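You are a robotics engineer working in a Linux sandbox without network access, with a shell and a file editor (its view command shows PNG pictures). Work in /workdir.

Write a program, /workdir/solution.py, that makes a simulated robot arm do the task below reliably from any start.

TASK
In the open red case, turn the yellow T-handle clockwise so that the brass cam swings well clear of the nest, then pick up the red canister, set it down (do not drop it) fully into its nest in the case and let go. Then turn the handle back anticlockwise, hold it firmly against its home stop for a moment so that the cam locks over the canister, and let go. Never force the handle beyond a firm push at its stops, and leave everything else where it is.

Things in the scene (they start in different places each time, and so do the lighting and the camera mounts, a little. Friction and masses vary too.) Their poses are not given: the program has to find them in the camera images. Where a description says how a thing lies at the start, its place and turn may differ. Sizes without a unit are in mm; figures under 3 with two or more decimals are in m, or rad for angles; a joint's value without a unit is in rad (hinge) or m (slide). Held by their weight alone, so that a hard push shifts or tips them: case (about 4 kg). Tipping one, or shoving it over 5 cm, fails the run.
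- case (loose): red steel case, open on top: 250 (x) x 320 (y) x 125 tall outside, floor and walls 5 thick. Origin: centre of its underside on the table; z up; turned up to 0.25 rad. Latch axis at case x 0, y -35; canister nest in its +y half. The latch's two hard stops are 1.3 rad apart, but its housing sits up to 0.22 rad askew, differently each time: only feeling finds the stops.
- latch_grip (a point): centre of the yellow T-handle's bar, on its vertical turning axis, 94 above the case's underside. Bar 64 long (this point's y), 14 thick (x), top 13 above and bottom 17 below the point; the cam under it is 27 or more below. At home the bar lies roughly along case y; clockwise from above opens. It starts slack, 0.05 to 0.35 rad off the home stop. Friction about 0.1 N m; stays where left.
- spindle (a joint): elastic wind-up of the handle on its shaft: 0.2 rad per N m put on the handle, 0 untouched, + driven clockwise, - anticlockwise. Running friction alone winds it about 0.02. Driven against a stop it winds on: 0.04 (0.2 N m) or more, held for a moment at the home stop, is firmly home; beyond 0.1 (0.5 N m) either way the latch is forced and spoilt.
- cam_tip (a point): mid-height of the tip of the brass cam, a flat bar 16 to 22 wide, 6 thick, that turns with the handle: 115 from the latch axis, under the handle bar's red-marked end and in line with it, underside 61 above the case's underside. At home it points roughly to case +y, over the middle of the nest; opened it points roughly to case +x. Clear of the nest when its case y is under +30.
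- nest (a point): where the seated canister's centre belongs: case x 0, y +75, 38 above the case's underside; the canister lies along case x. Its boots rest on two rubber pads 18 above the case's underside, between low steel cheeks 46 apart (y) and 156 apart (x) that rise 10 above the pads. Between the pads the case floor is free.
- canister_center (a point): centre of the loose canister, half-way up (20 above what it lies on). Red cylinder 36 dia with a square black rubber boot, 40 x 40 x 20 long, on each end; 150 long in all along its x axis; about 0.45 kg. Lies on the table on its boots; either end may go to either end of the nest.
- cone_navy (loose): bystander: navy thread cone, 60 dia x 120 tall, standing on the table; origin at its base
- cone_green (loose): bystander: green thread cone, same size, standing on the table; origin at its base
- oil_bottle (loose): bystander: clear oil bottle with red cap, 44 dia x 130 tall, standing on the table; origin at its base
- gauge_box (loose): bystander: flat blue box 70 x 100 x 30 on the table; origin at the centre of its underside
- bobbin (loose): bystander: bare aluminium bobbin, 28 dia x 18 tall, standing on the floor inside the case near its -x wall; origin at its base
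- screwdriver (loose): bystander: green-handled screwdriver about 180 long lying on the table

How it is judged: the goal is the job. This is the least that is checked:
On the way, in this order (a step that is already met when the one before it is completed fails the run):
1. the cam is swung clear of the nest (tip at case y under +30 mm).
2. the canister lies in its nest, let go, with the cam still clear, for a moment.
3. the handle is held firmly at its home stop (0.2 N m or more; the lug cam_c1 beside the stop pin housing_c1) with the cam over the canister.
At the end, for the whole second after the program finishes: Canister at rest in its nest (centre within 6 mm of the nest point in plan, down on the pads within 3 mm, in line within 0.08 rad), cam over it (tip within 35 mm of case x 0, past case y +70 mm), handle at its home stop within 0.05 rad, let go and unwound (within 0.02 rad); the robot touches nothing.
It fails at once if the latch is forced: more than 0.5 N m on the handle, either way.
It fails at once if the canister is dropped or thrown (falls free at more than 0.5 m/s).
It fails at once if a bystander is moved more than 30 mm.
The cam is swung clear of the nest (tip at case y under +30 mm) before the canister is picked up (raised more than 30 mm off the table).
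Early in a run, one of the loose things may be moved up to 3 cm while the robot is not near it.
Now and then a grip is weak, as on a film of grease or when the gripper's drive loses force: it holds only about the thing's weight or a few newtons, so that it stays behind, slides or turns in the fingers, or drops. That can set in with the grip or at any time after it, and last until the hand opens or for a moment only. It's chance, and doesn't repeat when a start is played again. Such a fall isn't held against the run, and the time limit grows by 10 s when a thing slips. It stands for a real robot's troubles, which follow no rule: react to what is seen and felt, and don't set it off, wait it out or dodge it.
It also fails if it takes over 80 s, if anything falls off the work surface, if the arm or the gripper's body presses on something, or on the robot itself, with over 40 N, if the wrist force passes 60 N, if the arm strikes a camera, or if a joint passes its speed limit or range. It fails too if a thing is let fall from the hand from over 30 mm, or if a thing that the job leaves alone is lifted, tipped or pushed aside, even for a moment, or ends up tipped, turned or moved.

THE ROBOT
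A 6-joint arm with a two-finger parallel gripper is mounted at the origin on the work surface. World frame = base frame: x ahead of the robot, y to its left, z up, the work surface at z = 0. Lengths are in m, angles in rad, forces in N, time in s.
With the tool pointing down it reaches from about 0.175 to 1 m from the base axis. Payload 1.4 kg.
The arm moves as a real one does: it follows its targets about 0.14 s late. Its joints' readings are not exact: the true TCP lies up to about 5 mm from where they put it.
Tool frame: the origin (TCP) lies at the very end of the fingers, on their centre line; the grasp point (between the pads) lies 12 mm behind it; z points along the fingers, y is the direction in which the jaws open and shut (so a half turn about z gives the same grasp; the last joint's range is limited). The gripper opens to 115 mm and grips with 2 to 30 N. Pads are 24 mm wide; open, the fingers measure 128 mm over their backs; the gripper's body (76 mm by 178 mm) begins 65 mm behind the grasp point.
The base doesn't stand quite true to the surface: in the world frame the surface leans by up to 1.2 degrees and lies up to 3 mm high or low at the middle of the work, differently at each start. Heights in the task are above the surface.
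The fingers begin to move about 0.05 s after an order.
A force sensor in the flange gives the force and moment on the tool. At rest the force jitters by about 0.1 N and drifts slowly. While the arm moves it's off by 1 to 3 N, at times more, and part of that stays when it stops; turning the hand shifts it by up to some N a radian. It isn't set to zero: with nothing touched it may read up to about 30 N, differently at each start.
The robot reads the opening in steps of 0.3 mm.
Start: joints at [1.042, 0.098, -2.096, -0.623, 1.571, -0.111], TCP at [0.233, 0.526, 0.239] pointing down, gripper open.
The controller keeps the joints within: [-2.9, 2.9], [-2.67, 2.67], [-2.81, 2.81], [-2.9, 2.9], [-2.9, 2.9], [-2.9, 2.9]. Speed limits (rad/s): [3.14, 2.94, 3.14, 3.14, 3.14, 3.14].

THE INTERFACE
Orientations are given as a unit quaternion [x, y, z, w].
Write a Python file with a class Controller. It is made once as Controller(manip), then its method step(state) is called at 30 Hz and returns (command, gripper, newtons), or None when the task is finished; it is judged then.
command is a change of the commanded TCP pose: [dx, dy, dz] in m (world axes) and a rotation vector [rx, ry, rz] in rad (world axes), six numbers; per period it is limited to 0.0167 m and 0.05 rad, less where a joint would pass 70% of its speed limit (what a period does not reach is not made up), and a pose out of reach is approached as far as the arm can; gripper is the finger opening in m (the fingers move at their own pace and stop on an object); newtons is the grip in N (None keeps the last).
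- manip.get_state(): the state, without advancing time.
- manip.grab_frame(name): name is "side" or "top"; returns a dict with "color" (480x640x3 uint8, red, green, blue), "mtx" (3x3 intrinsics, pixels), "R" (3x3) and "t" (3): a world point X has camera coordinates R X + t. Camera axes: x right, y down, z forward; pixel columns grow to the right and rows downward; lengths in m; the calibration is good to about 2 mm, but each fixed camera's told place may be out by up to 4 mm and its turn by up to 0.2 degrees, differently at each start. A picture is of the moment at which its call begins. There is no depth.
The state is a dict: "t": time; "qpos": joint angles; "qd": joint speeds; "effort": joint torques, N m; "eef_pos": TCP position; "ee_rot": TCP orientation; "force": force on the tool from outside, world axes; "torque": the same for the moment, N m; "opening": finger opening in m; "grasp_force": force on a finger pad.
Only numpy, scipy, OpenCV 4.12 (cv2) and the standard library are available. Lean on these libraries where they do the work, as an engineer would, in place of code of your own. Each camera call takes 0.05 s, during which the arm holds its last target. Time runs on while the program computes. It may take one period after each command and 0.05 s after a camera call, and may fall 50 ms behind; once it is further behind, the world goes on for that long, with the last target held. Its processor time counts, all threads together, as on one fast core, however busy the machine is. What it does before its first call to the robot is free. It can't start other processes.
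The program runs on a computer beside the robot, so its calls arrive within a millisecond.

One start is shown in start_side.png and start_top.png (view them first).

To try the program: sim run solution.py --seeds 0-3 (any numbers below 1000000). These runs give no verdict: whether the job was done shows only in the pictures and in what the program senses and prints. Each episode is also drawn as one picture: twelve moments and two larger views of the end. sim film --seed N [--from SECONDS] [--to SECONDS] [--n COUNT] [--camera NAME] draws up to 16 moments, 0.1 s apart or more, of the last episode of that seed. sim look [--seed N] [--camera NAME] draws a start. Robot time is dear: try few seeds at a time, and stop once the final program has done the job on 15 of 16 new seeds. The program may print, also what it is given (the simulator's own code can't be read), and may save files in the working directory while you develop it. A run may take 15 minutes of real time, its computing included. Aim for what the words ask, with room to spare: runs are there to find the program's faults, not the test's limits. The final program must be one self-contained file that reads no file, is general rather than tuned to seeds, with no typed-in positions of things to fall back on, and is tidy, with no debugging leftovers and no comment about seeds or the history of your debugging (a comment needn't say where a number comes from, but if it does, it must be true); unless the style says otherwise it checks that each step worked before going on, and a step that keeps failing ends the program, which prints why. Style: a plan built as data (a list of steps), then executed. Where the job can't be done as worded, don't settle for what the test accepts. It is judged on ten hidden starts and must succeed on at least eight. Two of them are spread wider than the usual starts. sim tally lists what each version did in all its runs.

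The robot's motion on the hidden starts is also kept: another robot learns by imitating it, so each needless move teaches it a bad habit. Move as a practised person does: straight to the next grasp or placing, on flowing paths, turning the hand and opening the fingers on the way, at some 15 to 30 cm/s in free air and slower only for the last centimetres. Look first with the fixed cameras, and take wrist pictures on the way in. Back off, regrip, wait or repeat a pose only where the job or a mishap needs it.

View /workdir/start_side.png

View /workdir/start_top.png

```bash
cd /workdir; ls -la; sim --help; sim run --help; sim look --help; sim film --help; nproc; python3 -c "import cv2,scipy,numpy;print(cv2.__version__,scipy.__version__,numpy.__version__)"; pip list 2>/dev/null
```

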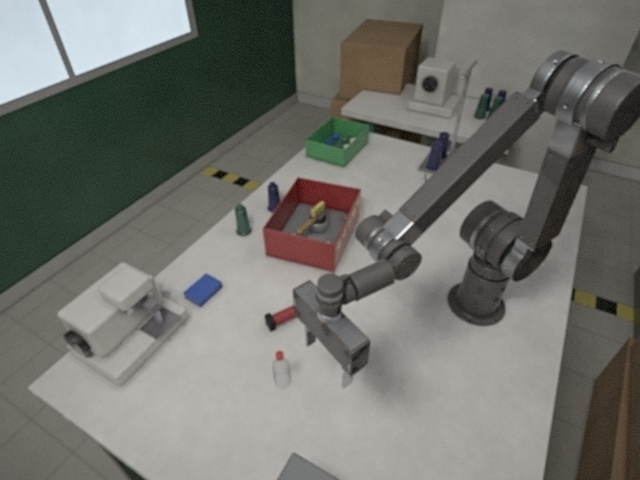

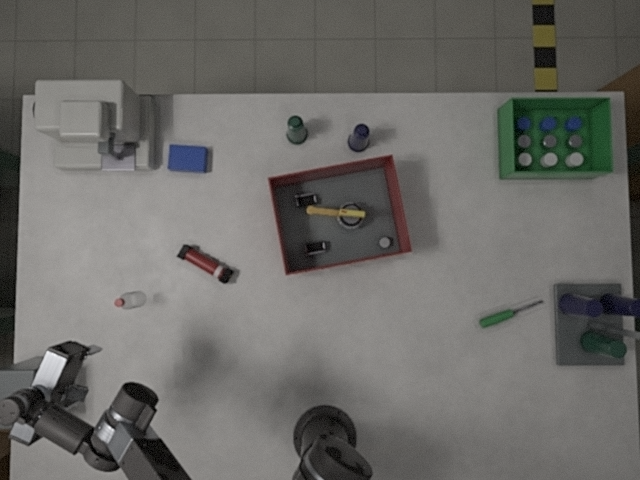

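```text
total 812
drwxr-xr-x  3 agent agent   4096 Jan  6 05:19 .
drwxr-xr-x 23 root  root    4096 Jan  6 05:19 ..
drwxr-xr-x  2 agent agent   4096 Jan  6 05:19 pics
-rw-r--r--  1 agent agent 405168 Jan  1  1970 start_side.png
-rw-r--r--  1 agent agent 411336 Jan  1  1970 start_top.png
usage: sim [-h] {run,look,film,tally} ...

positional arguments:
  {run,look,film,tally}

options:
  -h, --help            show this help message and exit
usage: sim run [-h] [--seeds SEEDS] [--film] program

positional arguments:
  program

options:
  -h, --help     show this help message and exit
  --seeds SEEDS
  --film
usage: sim look [-h] [--seed SEED] [--camera CAMERA]

options:
  -h, --help       show this help message and exit
  --seed SEED
  --camera CAMERA
usage: sim film [-h] [--seed SEED] [--from START] [--to STOP] [--n N]
                [--camera CAMERA]

options:
  -h, --help       show this help message and exit
  --seed SEED
  --from START
  --to STOP
  --n N
  --camera CAMERA
4
4.12.0 1.16.1 2.3.5
```

```bash
cd /workdir; mkdir -p dev data; cat > dev/cap.py <<'E'
import numpy as np, pickle, time, os
class Controller:
    def __init__(s,m): s.m=m
    def step(s,st):
        fr={n:[s.m.grab_frame(n) for _ in range(3)] for n in('top','side')}
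        k=len([f for f in os.listdir('/workdir/data') if f.startswith('cap')])
        pickle.dump((fr,st),open('/workdir/data/cap_%d_%d.pkl'%(k,os.getpid()),'wb'))
        print(k,st); 
        for n in fr: print(n,fr[n][0]['mtx'],fr[n][0]['R'],-fr[n][0]['R'].T@fr[n][0]['t'], fr[n][0].keys())
        return None
E
time sim run dev/cap.py --seeds 0-1; ls data pics; sim look --seed 2; sim tally
```

```text
seed 0: ran (1.6 s)
  peaks (forces smoothed over 0.04 s; joint_speed as a share of its limit): {'wrist_N': 0.02, 'joint_speed': 0.0}
  printed:
    0 {'t': 0.0, 'qpos': array([ 1.04158787,  0.09791015, -2.09712432, -0.62243115,  1.57080323,
           -0.11143624]), 'qd': array([ 0.00180348, -0.00102306, -0.00357879, -0.00132562, -0.00291339,
            0.00035731]), 'effort': array([-4.80845600e-02, -2.13894254e+01,  1.40365749e+01, -2.27915884e+00,
           -7.12761309e-03,  1.83042650e-03]), 'eef_pos': array([0.23293643, 0.52489589, 0.23770165]), 'ee_rot': array([ 8.38368694e-01,  5.45102850e-01, -8.09081778e-04,  4.02121879e-04]), 'force': array([  3.41111033,   6.34624237, -10.61656519]), 'torque': array([ 0.15053047, -0.19561091, -0.06775247]), 'grasp_force': 0.0, 'opening': 0.115254}
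    top [[446.36711634   0.         316.77206229]
     [  0.         446.36711634 236.88616098]
     [  0.           0.           1.        ]] [[-0.00593623 -0.99994375 -0.00878929]
     [-0.99780808  0.00650239 -0.06585402]
     [ 0.06590747  0.0083791  -0.99779056]] [ 4.77570199e-01 -1.12037465e-03  1.22989827e+00] dict_keys(['color', 'mtx', 'R', 't'])
    side [[422.07026067   0.         315.89415448]
     [  0.         422.07026067 231.22453132]
     [  0.           0.           1.        ]] [[-0.85738767 -0.5146036   0.00833726]
     [-0.34375759  0.56053263 -0.75341482]
     [ 0.38303667 -0.64883458 -0.65749266]] [0.01081622 0.93007702 1.01560134] dict_keys(['color', 'mtx', 'R', 't'])
seed 1: ran (1.6 s)
  peaks (forces smoothed over 0.04 s; joint_speed as a share of its limit): {'wrist_N': 0.02, 'joint_speed': 0.0}
  printed:
    1 {'t': 0.0, 'qpos': array([ 1.04161279,  0.09858621, -2.09716208, -0.62244708,  1.57081089,
           -0.11139147]), 'qd': array([-0.0007112 ,  0.00073617, -0.00276107,  0.00034457,  0.00380587,
            0.00236963]), 'effort': array([-3.07090993e-01, -1.74695966e+01,  1.42001820e+01, -2.29062575e+00,
           -7.52236605e-03,  4.17594494e-03]), 'eef_pos': array([0.23290119, 0.524867  , 0.23729858]), 'ee_rot': array([ 8.38373793e-01,  5.45094317e-01, -1.12265820e-03,  5.55238978e-04]), 'force': array([ 0.88706723, -6.19972221, -2.741663  ]), 'torque': array([-0.05883977,  0.03003778, -0.07497781]), 'grasp_force': 0.0, 'opening': 0.115254}
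    top [[446.36711634   0.         316.77206229]
     [  0.         446.36711634 236.88616098]
     [  0.           0.           1.        ]] [[-2.02212752e-02 -9.99795392e-01  5.22775879e-04]
     [-9.98028945e-01  2.01544727e-02 -5.94308133e-02]
     [ 5.94081170e-02 -1.72351229e-03 -9.98232290e-01]] [0.48283251 0.02376066 1.25110657] dict_keys(['color', 'mtx', 'R', 't'])
    side [[422.07026067   0.         315.89415448]
     [  0.         422.07026067 231.22453132]
     [  0.           0.           1.        ]] [[-0.87229148 -0.4889824  -0.00194655]
     [-0.32175542  0.5769652  -0.75072273]
     [ 0.36821329 -0.65422272 -0.66061456]] [0.02688233 0.95697964 1.02431756] dict_keys(['color', 'mtx', 'R', 't'])
2 run
data:
cap_0_866.pkl
cap_1_865.pkl

pics:
picture: /workdir/pics/look_1.png
version 1, dev/cap.py: 2 runs, on seeds 0-1; peak wrist force 0 N, highest fall 0 mm, largest shift of a thing to be left alone 0 mm
The program as it stands hasn't run.

real	0m3.272s
user	0m0.031s
sys	0m0.005s
```

```bash
cd /workdir; sim run dev/cap.py --seeds 2-11 | grep -E "^seed|^    [0-9]+ \{" | cut -c1-40; ls data pics
cat > dev/mont.py <<'E'
import pickle,glob,cv2,numpy as np
fs=sorted(glob.glob('data/cap*'),key=lambda f:int(f.split('_')[1]))
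for n in('top','side'):
    ims=[pickle.load(open(f,'rb'))[0][n][0]['color'][...,::-1] for f in fs]
    cv2.imwrite(f'dev/m_{n}.png',np.vstack([np.hstack(ims[i:i+3]) for i in range(0,12,3)]))
E
python3 dev/mont.py
```

View /workdir/dev/m_top.png

View /workdir/dev/m_side.png

```text
seed 2: ran (1.6 s)
    2 {'t': 0.0, 'qpos': array([ 1.04162
seed 3: ran (1.6 s)
    3 {'t': 0.0, 'qpos': array([ 1.04159
seed 4: ran (1.6 s)
    5 {'t': 0.0, 'qpos': array([ 1.04161
seed 5: ran (1.6 s)
    4 {'t': 0.0, 'qpos': array([ 1.04161
seed 6: ran (1.6 s)
    6 {'t': 0.0, 'qpos': array([ 1.04159
seed 7: ran (1.6 s)
    8 {'t': 0.0, 'qpos': array([ 1.04158
seed 8: ran (1.6 s)
    9 {'t': 0.0, 'qpos': array([ 1.04160
seed 9: ran (1.6 s)
    7 {'t': 0.0, 'qpos': array([ 1.04163
seed 10: ran (1.6 s)
    10 {'t': 0.0, 'qpos': array([ 1.0416
seed 11: ran (1.6 s)
    11 {'t': 0.0, 'qpos': array([ 1.0416
data:
cap_0_866.pkl
cap_10_3741.pkl
cap_11_3744.pkl
cap_1_865.pkl
cap_2_1500.pkl
cap_3_1501.pkl
cap_4_1503.pkl
cap_5_1504.pkl
cap_6_2621.pkl
cap_7_2630.pkl
cap_8_2624.pkl
cap_9_2626.pkl

pics:
look_1.png
```

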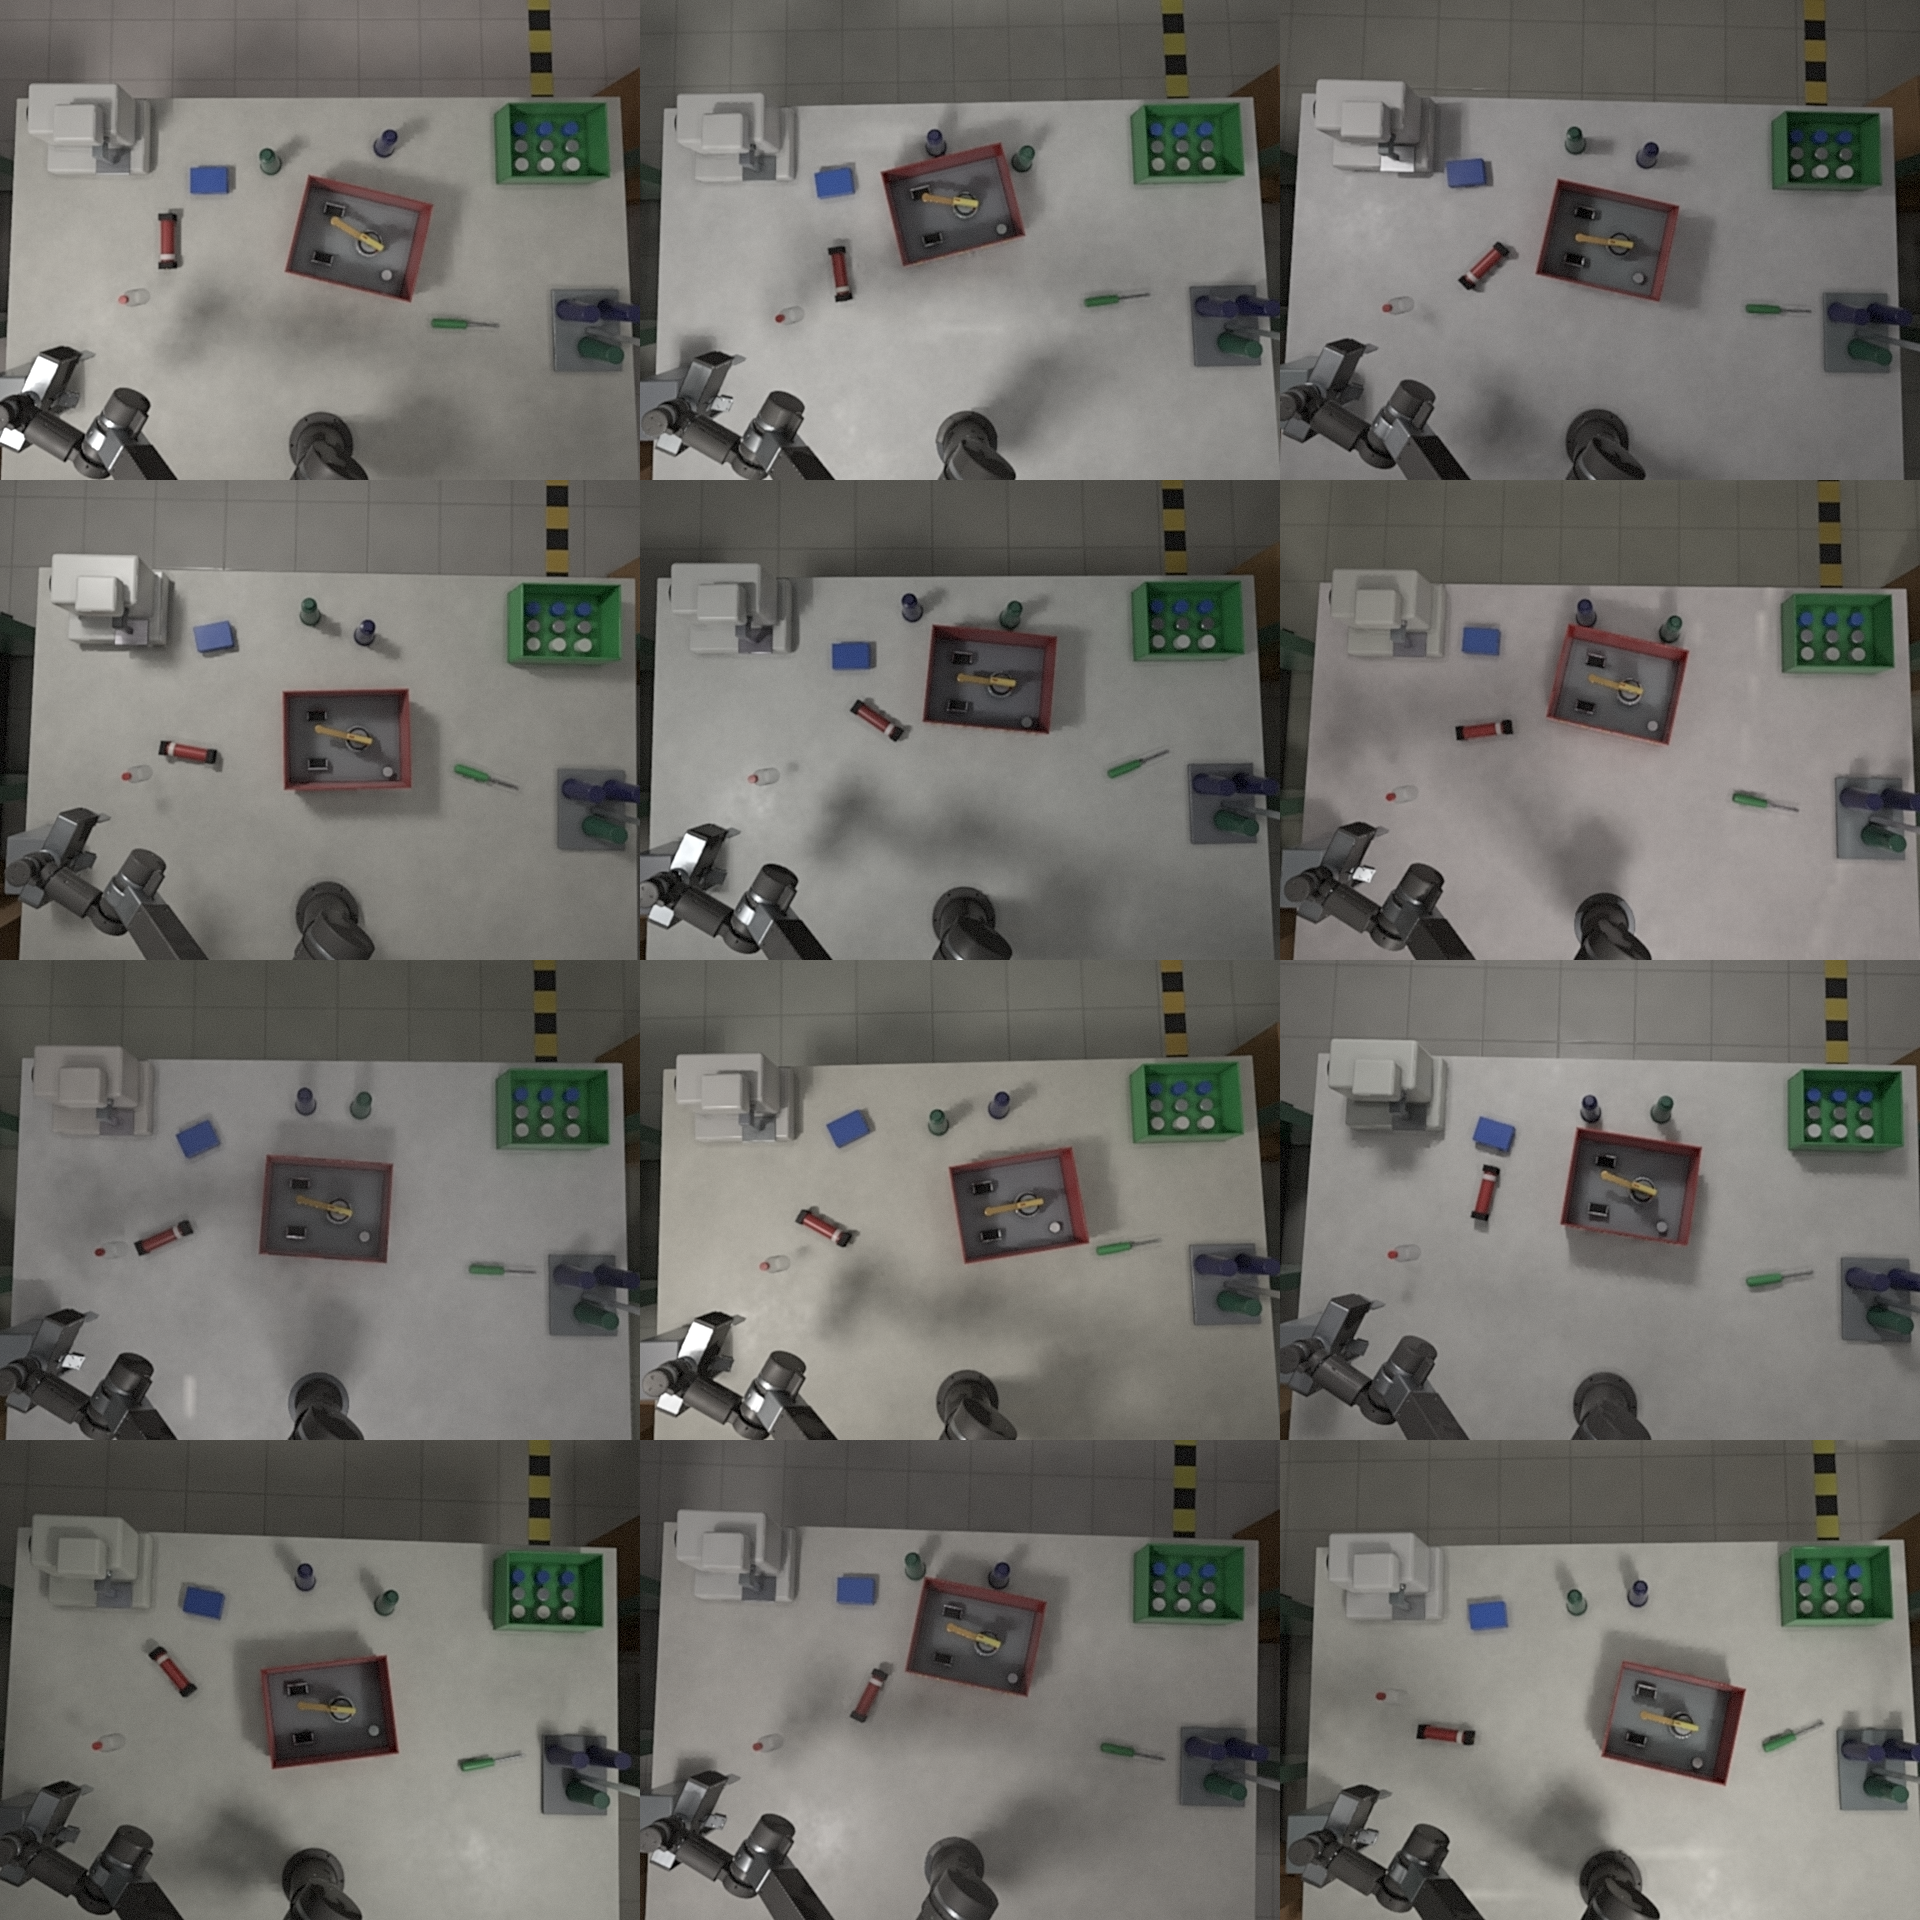

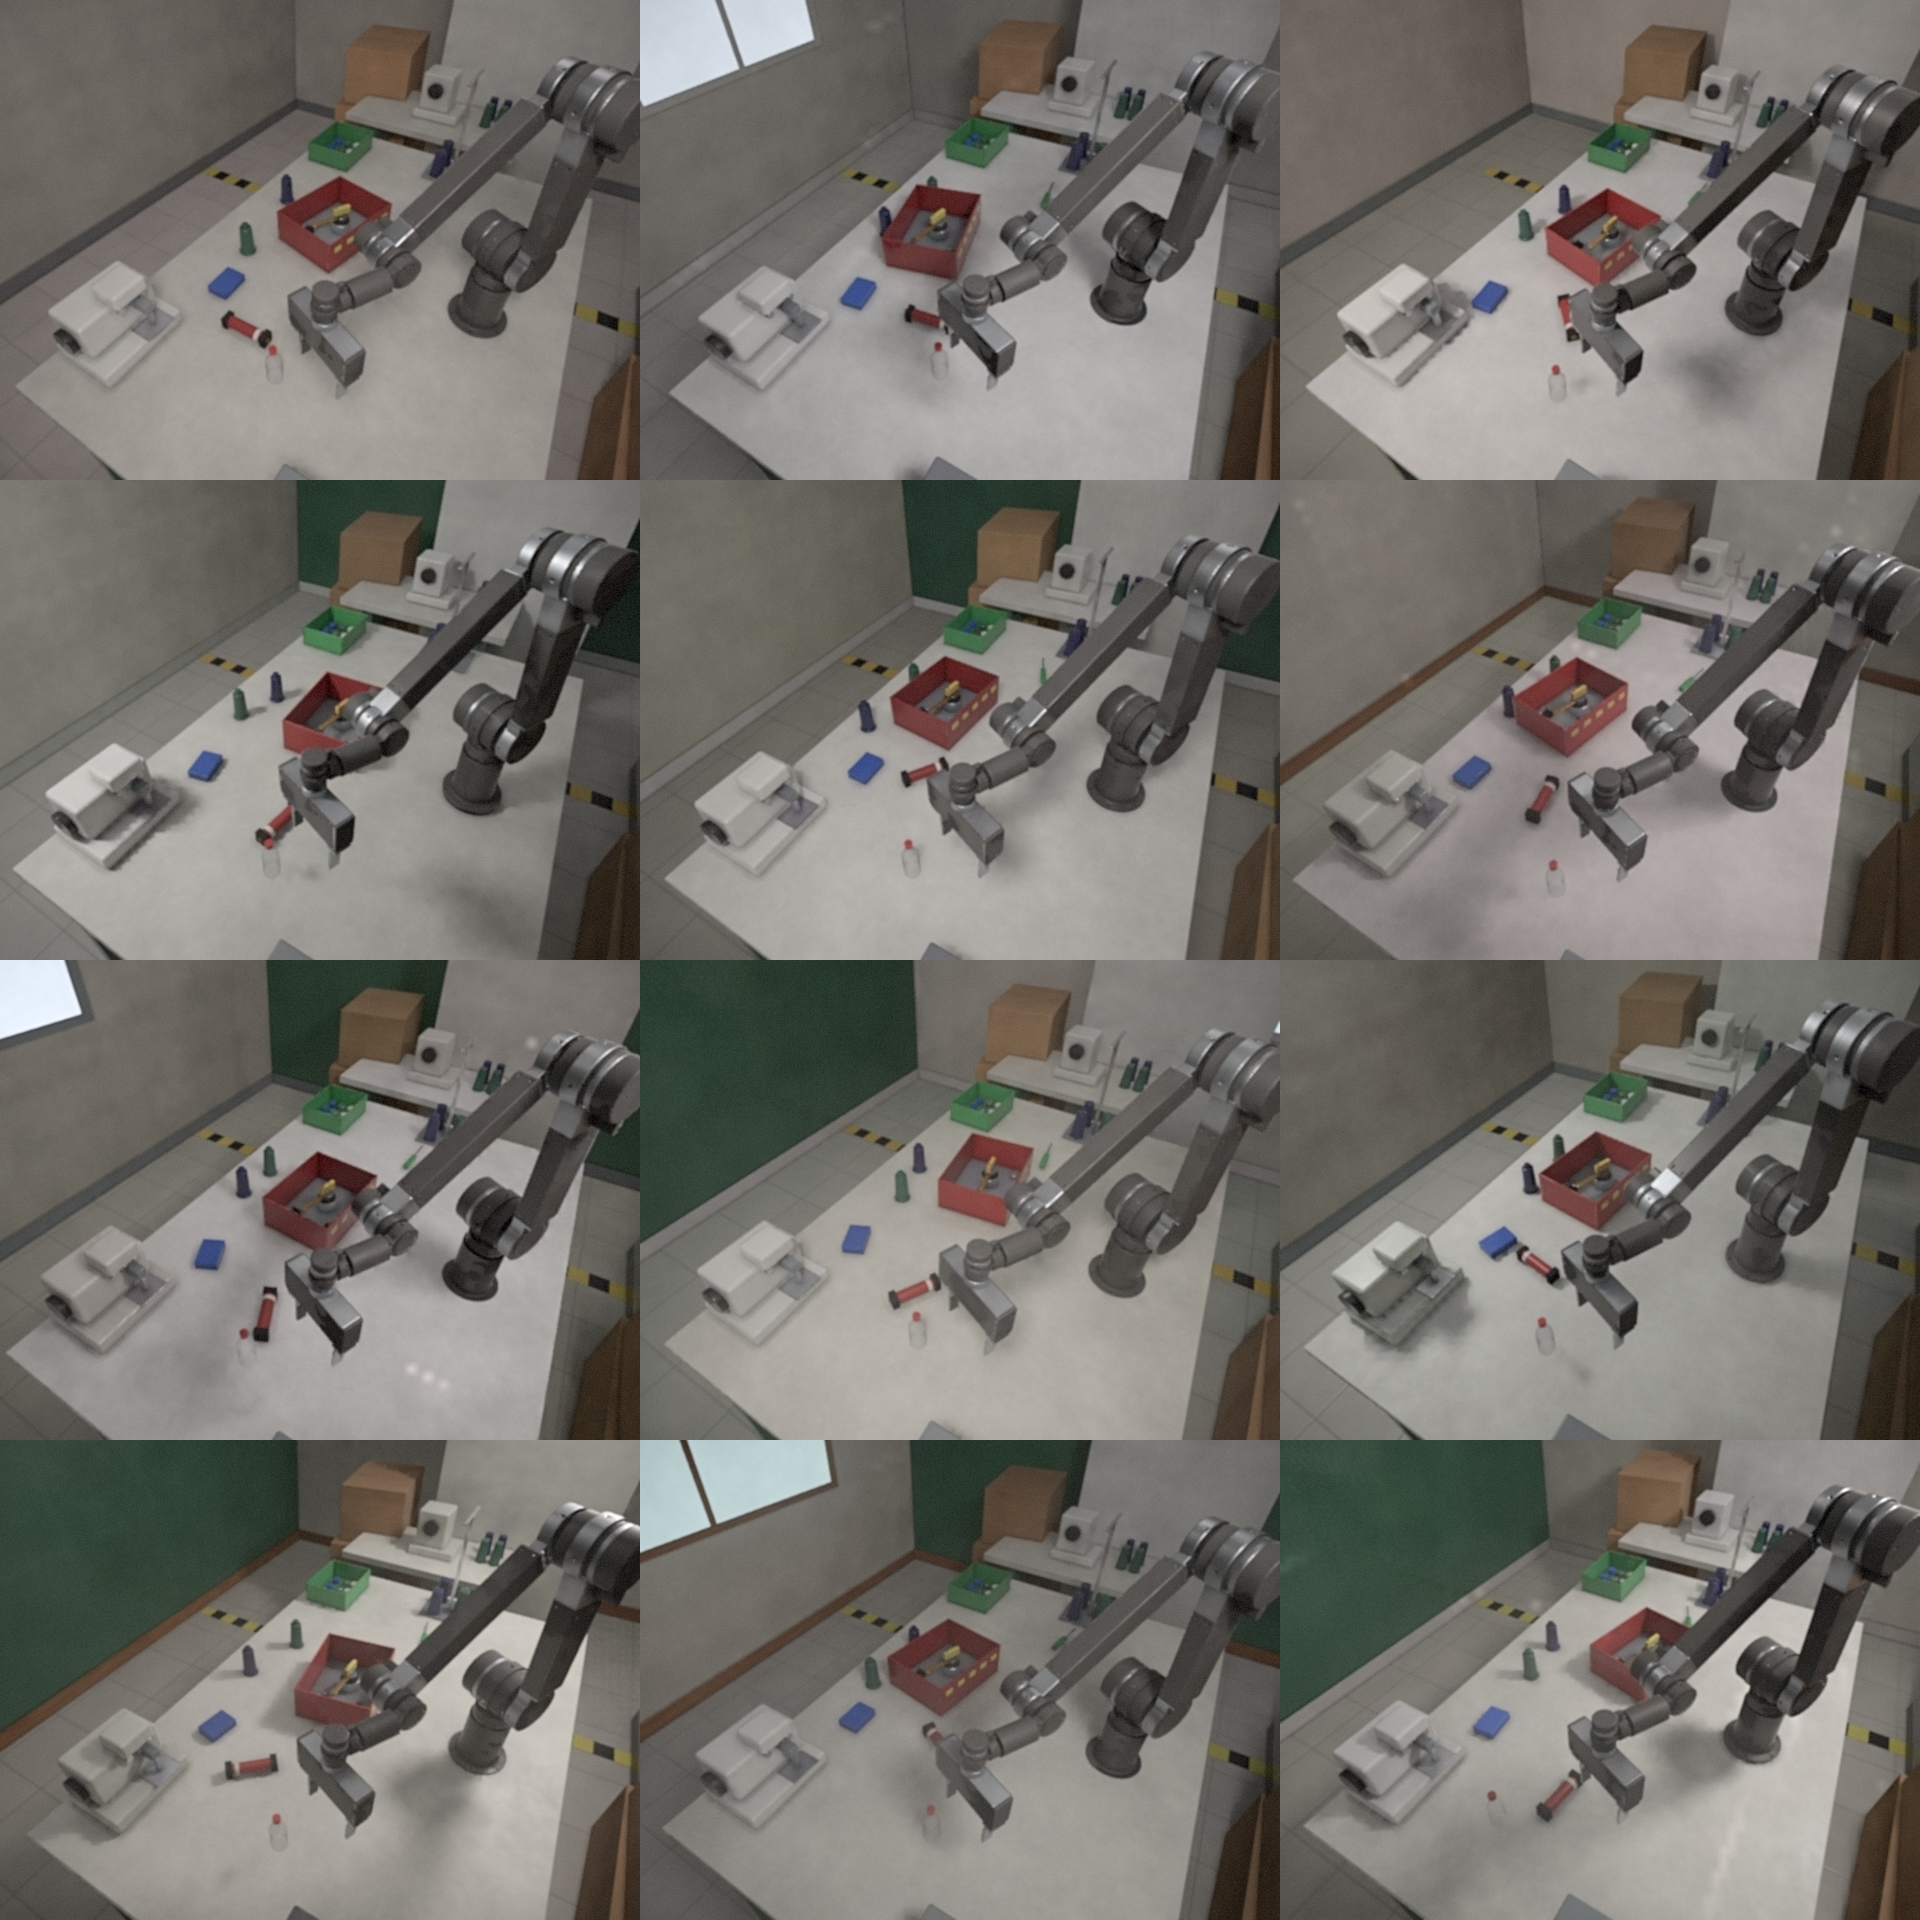

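```bash
cd /workdir; cat > dev/zoom.py <<'E'
import pickle,glob,cv2,numpy as np
fs=sorted(glob.glob('data/cap*'),key=lambda f:int(f.split('_')[1]))
def g(i,n): return np.mean([f['color'] for f in pickle.load(open(fs[i],'rb'))[0][n]],0)[...,::-1].astype(np.uint8)
def z(im,x,y,w=180,h=140,s=5): return cv2.resize(im[y-h//2:y+h//2,x-w//2:x+w//2],None,fx=s,fy=s,interpolation=cv2.INTER_CUBIC)
cv2.imwrite('dev/z.png',np.vstack([np.hstack([z(g(0,'top'),360,238),z(g(7,'top'),380,245)]),np.hstack([z(g(5,'side'),290,230),z(g(6,'top'),150,280)])]))
E
python3 dev/zoom.py
```

View /workdir/dev/z.png

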